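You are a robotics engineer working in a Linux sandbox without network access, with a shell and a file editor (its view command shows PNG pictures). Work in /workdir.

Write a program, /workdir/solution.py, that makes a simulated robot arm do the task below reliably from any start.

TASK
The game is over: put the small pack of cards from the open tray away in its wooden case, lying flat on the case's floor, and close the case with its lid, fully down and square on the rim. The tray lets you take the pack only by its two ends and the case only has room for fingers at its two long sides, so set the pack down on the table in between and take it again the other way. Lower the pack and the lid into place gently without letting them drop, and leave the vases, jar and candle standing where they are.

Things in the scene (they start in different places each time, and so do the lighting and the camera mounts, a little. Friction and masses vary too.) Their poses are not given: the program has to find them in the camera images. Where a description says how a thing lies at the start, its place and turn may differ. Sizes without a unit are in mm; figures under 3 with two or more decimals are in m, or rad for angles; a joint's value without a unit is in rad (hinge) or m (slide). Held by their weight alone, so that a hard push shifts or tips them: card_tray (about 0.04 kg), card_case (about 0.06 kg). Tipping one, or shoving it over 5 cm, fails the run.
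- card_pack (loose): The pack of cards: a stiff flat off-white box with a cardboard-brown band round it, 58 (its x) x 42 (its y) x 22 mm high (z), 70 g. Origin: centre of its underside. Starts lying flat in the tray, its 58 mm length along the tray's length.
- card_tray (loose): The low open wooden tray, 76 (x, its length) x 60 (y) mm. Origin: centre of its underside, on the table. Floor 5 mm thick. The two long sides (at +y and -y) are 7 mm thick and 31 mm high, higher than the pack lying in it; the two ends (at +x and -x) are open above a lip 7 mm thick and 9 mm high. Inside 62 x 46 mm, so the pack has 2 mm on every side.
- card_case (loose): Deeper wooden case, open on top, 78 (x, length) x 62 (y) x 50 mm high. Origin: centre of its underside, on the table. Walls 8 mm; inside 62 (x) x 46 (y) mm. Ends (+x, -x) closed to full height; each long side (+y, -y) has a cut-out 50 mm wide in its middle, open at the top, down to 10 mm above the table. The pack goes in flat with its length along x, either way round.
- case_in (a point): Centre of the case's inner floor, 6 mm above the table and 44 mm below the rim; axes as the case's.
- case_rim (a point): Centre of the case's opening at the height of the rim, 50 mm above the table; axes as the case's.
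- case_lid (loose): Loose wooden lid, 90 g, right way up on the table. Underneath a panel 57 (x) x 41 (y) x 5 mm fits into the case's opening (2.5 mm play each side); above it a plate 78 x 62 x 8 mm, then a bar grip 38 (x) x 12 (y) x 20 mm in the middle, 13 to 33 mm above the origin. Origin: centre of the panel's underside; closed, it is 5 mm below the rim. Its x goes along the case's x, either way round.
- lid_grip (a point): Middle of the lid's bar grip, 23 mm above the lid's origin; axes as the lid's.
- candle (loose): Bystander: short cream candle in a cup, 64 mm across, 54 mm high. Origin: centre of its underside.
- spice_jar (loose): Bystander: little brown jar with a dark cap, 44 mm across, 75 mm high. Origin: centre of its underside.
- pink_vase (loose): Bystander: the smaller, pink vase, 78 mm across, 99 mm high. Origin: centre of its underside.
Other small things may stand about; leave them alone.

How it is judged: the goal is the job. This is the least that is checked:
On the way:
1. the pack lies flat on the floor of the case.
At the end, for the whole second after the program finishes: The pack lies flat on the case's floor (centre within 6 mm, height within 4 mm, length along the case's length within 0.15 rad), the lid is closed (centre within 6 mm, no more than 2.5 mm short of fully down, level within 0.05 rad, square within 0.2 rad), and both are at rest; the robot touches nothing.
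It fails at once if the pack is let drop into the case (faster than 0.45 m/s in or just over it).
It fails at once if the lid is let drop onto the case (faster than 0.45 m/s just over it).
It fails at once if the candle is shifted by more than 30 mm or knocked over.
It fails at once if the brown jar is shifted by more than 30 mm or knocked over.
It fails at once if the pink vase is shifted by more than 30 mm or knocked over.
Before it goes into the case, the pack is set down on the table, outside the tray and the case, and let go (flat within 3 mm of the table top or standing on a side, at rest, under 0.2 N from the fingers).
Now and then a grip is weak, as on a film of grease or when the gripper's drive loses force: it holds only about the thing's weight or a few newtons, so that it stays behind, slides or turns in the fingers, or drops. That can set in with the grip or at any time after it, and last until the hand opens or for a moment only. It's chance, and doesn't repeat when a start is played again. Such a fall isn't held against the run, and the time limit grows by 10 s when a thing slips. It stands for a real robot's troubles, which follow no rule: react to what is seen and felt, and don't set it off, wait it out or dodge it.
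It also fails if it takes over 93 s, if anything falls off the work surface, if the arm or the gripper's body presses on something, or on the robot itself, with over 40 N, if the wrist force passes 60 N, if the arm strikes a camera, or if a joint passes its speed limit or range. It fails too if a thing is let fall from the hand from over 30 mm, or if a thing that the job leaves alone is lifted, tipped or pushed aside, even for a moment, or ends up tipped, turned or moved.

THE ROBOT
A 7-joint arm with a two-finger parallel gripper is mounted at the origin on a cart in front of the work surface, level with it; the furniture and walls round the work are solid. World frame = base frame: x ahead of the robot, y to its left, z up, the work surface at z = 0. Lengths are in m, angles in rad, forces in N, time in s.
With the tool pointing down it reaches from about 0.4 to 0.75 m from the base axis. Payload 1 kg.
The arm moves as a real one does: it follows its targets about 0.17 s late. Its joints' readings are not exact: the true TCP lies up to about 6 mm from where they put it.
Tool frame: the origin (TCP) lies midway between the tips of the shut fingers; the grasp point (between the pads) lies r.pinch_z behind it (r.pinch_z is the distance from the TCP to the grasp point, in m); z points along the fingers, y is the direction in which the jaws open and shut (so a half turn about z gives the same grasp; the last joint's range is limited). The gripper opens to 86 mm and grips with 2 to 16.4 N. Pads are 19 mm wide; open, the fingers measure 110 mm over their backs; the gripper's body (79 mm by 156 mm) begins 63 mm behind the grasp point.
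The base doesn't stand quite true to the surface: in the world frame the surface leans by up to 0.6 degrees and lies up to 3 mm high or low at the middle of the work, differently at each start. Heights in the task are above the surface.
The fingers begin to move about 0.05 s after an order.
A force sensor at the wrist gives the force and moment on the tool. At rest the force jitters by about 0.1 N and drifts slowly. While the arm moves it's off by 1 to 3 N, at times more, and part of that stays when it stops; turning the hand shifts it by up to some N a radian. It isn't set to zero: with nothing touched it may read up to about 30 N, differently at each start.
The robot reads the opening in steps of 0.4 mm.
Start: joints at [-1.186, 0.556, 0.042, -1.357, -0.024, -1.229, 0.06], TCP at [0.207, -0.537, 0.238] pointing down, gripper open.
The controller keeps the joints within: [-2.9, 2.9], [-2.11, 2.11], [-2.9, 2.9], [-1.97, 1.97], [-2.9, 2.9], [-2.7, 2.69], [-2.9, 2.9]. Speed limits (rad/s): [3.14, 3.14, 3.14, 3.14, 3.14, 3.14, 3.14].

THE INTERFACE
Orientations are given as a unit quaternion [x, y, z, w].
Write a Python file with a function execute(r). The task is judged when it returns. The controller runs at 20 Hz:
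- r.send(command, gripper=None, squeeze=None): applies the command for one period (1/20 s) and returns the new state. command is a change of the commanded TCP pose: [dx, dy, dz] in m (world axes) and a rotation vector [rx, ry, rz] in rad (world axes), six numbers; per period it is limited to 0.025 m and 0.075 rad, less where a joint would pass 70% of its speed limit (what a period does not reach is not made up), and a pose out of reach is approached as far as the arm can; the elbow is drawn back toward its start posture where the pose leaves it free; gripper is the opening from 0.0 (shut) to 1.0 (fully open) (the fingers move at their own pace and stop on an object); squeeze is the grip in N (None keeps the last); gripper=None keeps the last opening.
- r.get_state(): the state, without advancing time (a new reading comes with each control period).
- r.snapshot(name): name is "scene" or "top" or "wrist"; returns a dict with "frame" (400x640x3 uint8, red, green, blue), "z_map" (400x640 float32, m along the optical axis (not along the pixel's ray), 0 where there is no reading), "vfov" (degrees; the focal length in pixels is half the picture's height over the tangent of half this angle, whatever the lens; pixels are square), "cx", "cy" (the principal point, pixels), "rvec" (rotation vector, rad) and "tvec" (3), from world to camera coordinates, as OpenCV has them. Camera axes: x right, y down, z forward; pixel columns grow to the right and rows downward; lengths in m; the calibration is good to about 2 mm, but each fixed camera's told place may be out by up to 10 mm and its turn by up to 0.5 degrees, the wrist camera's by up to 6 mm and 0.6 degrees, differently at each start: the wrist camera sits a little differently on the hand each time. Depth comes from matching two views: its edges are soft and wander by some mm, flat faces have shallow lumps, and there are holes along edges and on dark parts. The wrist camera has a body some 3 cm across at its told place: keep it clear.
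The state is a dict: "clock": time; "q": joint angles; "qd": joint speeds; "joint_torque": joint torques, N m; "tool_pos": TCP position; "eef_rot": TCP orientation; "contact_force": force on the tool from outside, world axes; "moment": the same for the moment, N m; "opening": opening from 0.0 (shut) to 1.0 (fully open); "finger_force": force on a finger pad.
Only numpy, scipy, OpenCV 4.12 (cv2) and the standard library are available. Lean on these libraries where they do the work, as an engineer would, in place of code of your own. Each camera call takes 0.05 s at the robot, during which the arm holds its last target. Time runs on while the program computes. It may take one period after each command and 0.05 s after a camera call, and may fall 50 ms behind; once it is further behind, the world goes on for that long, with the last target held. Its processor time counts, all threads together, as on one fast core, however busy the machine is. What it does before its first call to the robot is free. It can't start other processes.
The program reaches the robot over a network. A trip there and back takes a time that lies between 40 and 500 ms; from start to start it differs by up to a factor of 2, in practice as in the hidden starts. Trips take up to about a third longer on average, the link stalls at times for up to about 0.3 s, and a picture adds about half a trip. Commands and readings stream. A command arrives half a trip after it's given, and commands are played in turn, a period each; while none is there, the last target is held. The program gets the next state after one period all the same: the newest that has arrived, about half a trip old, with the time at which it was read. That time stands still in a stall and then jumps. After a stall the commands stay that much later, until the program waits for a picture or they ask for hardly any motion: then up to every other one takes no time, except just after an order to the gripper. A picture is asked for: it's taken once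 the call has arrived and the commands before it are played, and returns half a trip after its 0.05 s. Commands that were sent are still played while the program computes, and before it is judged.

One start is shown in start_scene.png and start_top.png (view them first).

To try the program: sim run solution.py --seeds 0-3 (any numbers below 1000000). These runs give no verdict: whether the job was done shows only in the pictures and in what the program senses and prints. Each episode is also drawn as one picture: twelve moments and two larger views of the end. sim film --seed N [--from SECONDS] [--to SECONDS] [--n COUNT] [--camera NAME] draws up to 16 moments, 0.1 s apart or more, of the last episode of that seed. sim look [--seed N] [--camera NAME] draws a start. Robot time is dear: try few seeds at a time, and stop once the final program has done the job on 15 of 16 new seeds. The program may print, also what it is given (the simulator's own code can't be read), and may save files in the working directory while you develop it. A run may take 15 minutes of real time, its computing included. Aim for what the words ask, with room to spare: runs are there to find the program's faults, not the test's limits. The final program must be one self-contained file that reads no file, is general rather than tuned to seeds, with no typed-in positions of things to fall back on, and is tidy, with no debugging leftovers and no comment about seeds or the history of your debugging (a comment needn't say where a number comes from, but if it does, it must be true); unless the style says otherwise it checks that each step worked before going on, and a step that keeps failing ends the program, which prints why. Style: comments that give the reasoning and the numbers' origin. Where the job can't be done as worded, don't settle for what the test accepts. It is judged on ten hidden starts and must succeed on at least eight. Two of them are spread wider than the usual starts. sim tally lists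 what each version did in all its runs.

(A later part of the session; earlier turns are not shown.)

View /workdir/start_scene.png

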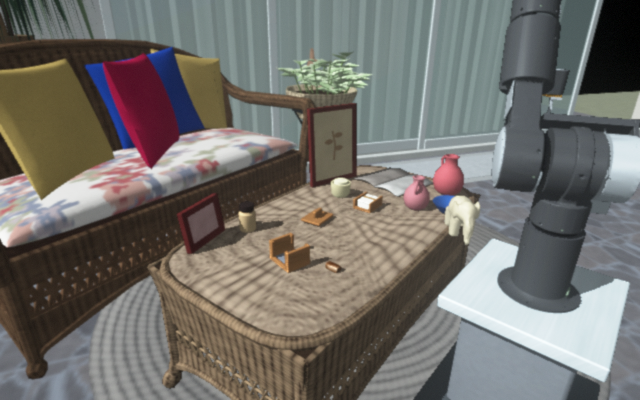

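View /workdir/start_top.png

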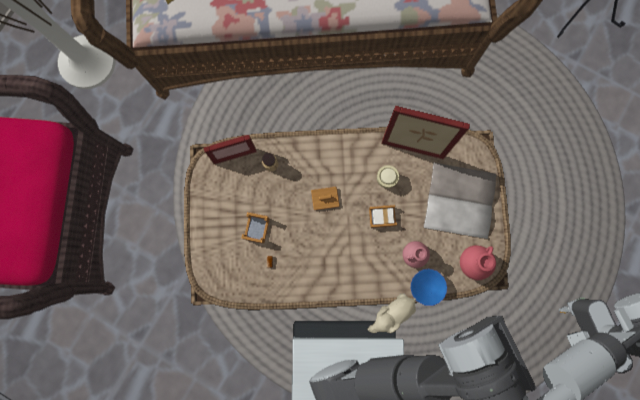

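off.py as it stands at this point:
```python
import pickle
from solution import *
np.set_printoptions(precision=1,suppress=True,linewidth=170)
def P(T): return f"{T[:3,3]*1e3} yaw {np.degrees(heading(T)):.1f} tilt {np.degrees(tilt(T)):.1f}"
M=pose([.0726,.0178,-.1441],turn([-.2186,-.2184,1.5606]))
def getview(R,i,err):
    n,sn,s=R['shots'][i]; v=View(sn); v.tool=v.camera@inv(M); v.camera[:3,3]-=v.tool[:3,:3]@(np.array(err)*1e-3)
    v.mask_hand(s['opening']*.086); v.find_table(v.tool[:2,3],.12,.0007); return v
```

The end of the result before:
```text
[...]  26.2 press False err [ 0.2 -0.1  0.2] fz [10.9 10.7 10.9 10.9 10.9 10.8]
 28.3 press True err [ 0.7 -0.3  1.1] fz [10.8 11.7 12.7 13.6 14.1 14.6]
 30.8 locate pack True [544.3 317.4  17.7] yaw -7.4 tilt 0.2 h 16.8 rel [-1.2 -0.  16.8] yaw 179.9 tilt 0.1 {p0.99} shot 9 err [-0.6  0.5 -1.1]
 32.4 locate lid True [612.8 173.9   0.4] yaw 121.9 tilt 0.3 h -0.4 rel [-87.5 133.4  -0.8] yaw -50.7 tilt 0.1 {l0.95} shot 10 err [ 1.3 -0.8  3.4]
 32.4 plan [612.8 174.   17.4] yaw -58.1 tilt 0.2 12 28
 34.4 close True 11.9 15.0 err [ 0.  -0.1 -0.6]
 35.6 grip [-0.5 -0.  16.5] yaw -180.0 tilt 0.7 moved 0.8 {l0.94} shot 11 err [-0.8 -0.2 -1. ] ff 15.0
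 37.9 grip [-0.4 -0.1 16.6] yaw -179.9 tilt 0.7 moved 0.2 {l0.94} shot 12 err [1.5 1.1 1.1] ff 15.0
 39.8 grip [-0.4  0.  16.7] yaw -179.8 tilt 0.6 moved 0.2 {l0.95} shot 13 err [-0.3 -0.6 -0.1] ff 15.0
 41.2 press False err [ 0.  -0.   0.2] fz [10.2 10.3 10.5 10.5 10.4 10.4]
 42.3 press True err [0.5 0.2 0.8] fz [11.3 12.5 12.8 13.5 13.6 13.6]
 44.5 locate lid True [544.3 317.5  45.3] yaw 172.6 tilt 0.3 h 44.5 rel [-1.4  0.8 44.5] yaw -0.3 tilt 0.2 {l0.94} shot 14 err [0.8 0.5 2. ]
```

```bash
cd /workdir; cat > a7.py <<'E'
from off import *
import sys
for k in sys.argv[1:]:
  R=pickle.load(open(f'd/r_{k}.pkl','rb'))
  F=np.array([s['contact_force'] for T,s in R['log']]); t=np.array([s['clock'] for T,s in R['log']])
  from scipy.ndimage import median_filter
  D=norm(F-median_filter(F,(61,1)),axis=1); out=[]
  for i in np.argsort(-D):
    if D[i]<4.5: break
    if all(abs(t[i]-t[j])>1 for j in out): out.append(i)
  print(k,[(round(float(t[i]),1),round(float(D[i]),1)) for i in sorted(out)])
E
python3 a7.py 08289 09129 08893 05577 06357 08282; cat > a8.py <<'E'
from off import *
R=pickle.load(open('d/r_08282.pkl','rb'))
for T,s in R['log']:
    if 13<s['clock']<14.6: print(round(s['clock'],2),T[:3,3]*1e3,(s['tool_pos']-T[:3,3])*1e3,round(s['opening']*86,1),s['contact_force'])
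R=pickle.load(open('d/r_09101.pkl','rb'))
rows=[]
for i,name,G in ((8,'pack',down([-.0003,0,-.003],0)),(9,'pack',down([-.0003,0,-.003],0)),(13,'lid',down([.0008,0,.0158],0)),(14,'lid',down([.0008,0,.0158],0)),(15,'lid',None)):
    v=getview(R,i,[-2.2,-1.9,-.2]); C=v.on_table((.515,-.096),-.085)
    T=v.tool@G if G is not None else raised(C,.045)
    T,m=v.fit(SHAPE[name],T,[(SHAPE['case'],C)]); C,m=v.fit(SHAPE['case'],C,[(SHAPE[name],T)],True)
    w=(slice(40,400),slice(130,430))
    d=v.render([(SHAPE['case'],C),(SHAPE[name],T)]+([(SHAPE['pack'],raised(C,.017))] if name=='lid' else []),w,True)
    e=cv2.applyColorMap(np.clip(128+(v.z[w]-blur(d,1.3))*3e4,0,255).astype('u1'),cv2.COLORMAP_TURBO)
    im=cv2.resize(v.rgb[w][...,::-1],None,fx=1,fy=1).copy(); ed=np.hypot(*np.gradient(d))>.003; im[ed]=im[ed]*.6+np.array([0,100,0])
    rows.append(np.vstack([im,e]))
cv2.imwrite('m.png',cv2.resize(np.hstack(rows),None,fx=1.5,fy=1.5))
E
python3 a8.py
```

View /workdir/m.png

View /workdir/pics/film_16_8.png

```text
08289 [(13.2, 7.4), (18.4, 9.3), (27.4, 9.3), (42.5, 7.4)]
09129 [(12.4, 6.5), (17.4, 9.7), (26.6, 7.3), (42.0, 8.9)]
08893 [(19.2, 11.4), (28.3, 5.2)]
05577 [(12.8, 7.7), (18.3, 11.0), (28.1, 7.3), (41.7, 5.8)]
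06357 [(1.7, 5.0), (13.5, 7.9), (18.7, 7.9), (27.9, 7.2), (44.9, 6.0)]
08282 [(13.7, 18.0), (28.6, 5.3), (34.8, 7.7)]
13.03 [490.3 -10.5   8.2] [ 0.5 -0.   4.3] 58.1 [ 0.1  0.6 10.4]
13.07 [490.3 -10.5   8. ] [0.3 0.  3.6] 58.1 [-0.3  0.9 10.6]
13.13 [490.3 -10.5   8. ] [ 0.1 -0.   2.7] 58.1 [-0.4  1.  10.3]
13.18 [490.3 -10.5   8. ] [ 0.1 -0.   2.2] 58.1 [-0.4  1.  10.4]
13.23 [490.3 -10.5   8. ] [ 0.1 -0.1  1.5] 58.1 [-0.4  0.9 10.1]
13.28 [490.3 -10.5   8. ] [ 0.1 -0.1  1. ] 58.1 [-0.2  2.  14.1]
13.33 [490.3 -10.5   8. ] [ 0.2 -0.1  1. ] 58.1 [-0.6  1.5 12.9]
13.38 [490.3 -10.5   8. ] [ 0.2 -0.   1. ] 58.1 [-1.1  1.6 15.9]
13.43 [490.3 -10.5   8. ] [ 0.2 -0.   0.9] 58.1 [-1.4  1.9 17.8]
13.47 [490.3 -10.5   8. ] [ 0.2 -0.   0.9] 58.1 [-1.8  1.9 20. ]
13.51 [490.3 -10.5   8.9] [ 0.2 -0.  -0. ] 58.1 [-1.8  2.2 21.1]
13.58 [490.3 -10.5   8.9] [ 0.2 -0.1 -0. ] 58.1 [-2.4  2.7 23.8]
13.62 [490.3 -10.5   8.9] [ 0.2 -0.  -0. ] 58.1 [-2.6  2.9 25.3]
13.68 [490.3 -10.5   8.9] [ 0.2 -0.  -0.1] 58.1 [-3.2  3.2 26.8]
13.73 [490.3 -10.5   8.9] [ 0.2 -0.  -0. ] 58.1 [-3.4  3.5 28.4]
13.78 [490.3 -10.5   8.9] [ 1.  -0.5 -1.3] 60.3 [ 1.6  1.  11.7]
13.83 [490.3 -10.5   8.9] [-1.2 -0.1 -3.7] 66.4 [0.5 1.4 9.6]
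13.87 [490.3 -10.5   8.9] [-2.4 -0.2 -3.3] 69.3 [-1.7  0.9 10.8]
13.93 [490.3 -10.5   8.9] [-0.2 -0.6 -2.3] 71.5 [ 0.9  1.3 12. ]
13.97 [490.3 -10.5   9.2] [-1.3 -0.4 -3.4] 71.8 [-0.3  0.9 10.7]
14.03 [490.3 -10.5  10.5] [-2.2 -0.4 -4.6] 71.8 [-1.5  1.2 10.8]
14.07 [490.3 -10.5  13.3] [-1.1 -0.4 -6.8] 71.8 [-0.8  1.3 11. ]
14.11 [490.3 -10.5  17.6] [ -0.6  -0.3 -10.4] 71.8 [-0.5  1.3 11.1]
14.18 [490.3 -10.5  22.8] [ -0.7  -0.1 -15.1] 71.8 [-0.6  1.  11.1]
14.23 [490.3 -10.5  28.4] [  0.3  -0.1 -20. ] 71.8 [-0.1  1.  10.8]
14.28 [490.3 -10.6  33.9] [  0.4  -0.1 -24.7] 71.8 [-0.6  1.1 11. ]
14.32 [490.3 -10.6  39.5] [  0.6  -0.2 -29.2] 71.8 [ 0.1  1.1 10.8]
14.38 [490.2 -10.6  45. ] [  0.1  -0.  -31.9] 71.8 [-0.1  1.4 10.6]
14.43 [490.2 -10.6  50.3] [ -0.4   0.2 -34.4] 71.8 [-0.1  0.5 10.7]
14.47 [490.2 -10.7  54.6] [ -0.8   0.5 -35.4] 71.8 [-0.   1.5 10.8]
14.53 [490.2 -10.7  57.4] [ -1.8   1.  -32.2] 71.8 [-0.2  1.5 11.2]
14.57 [490.2 -10.7  58.6] [ -2.7   0.9 -29.3] 71.8 [-1.1  1.8 10.7]
```

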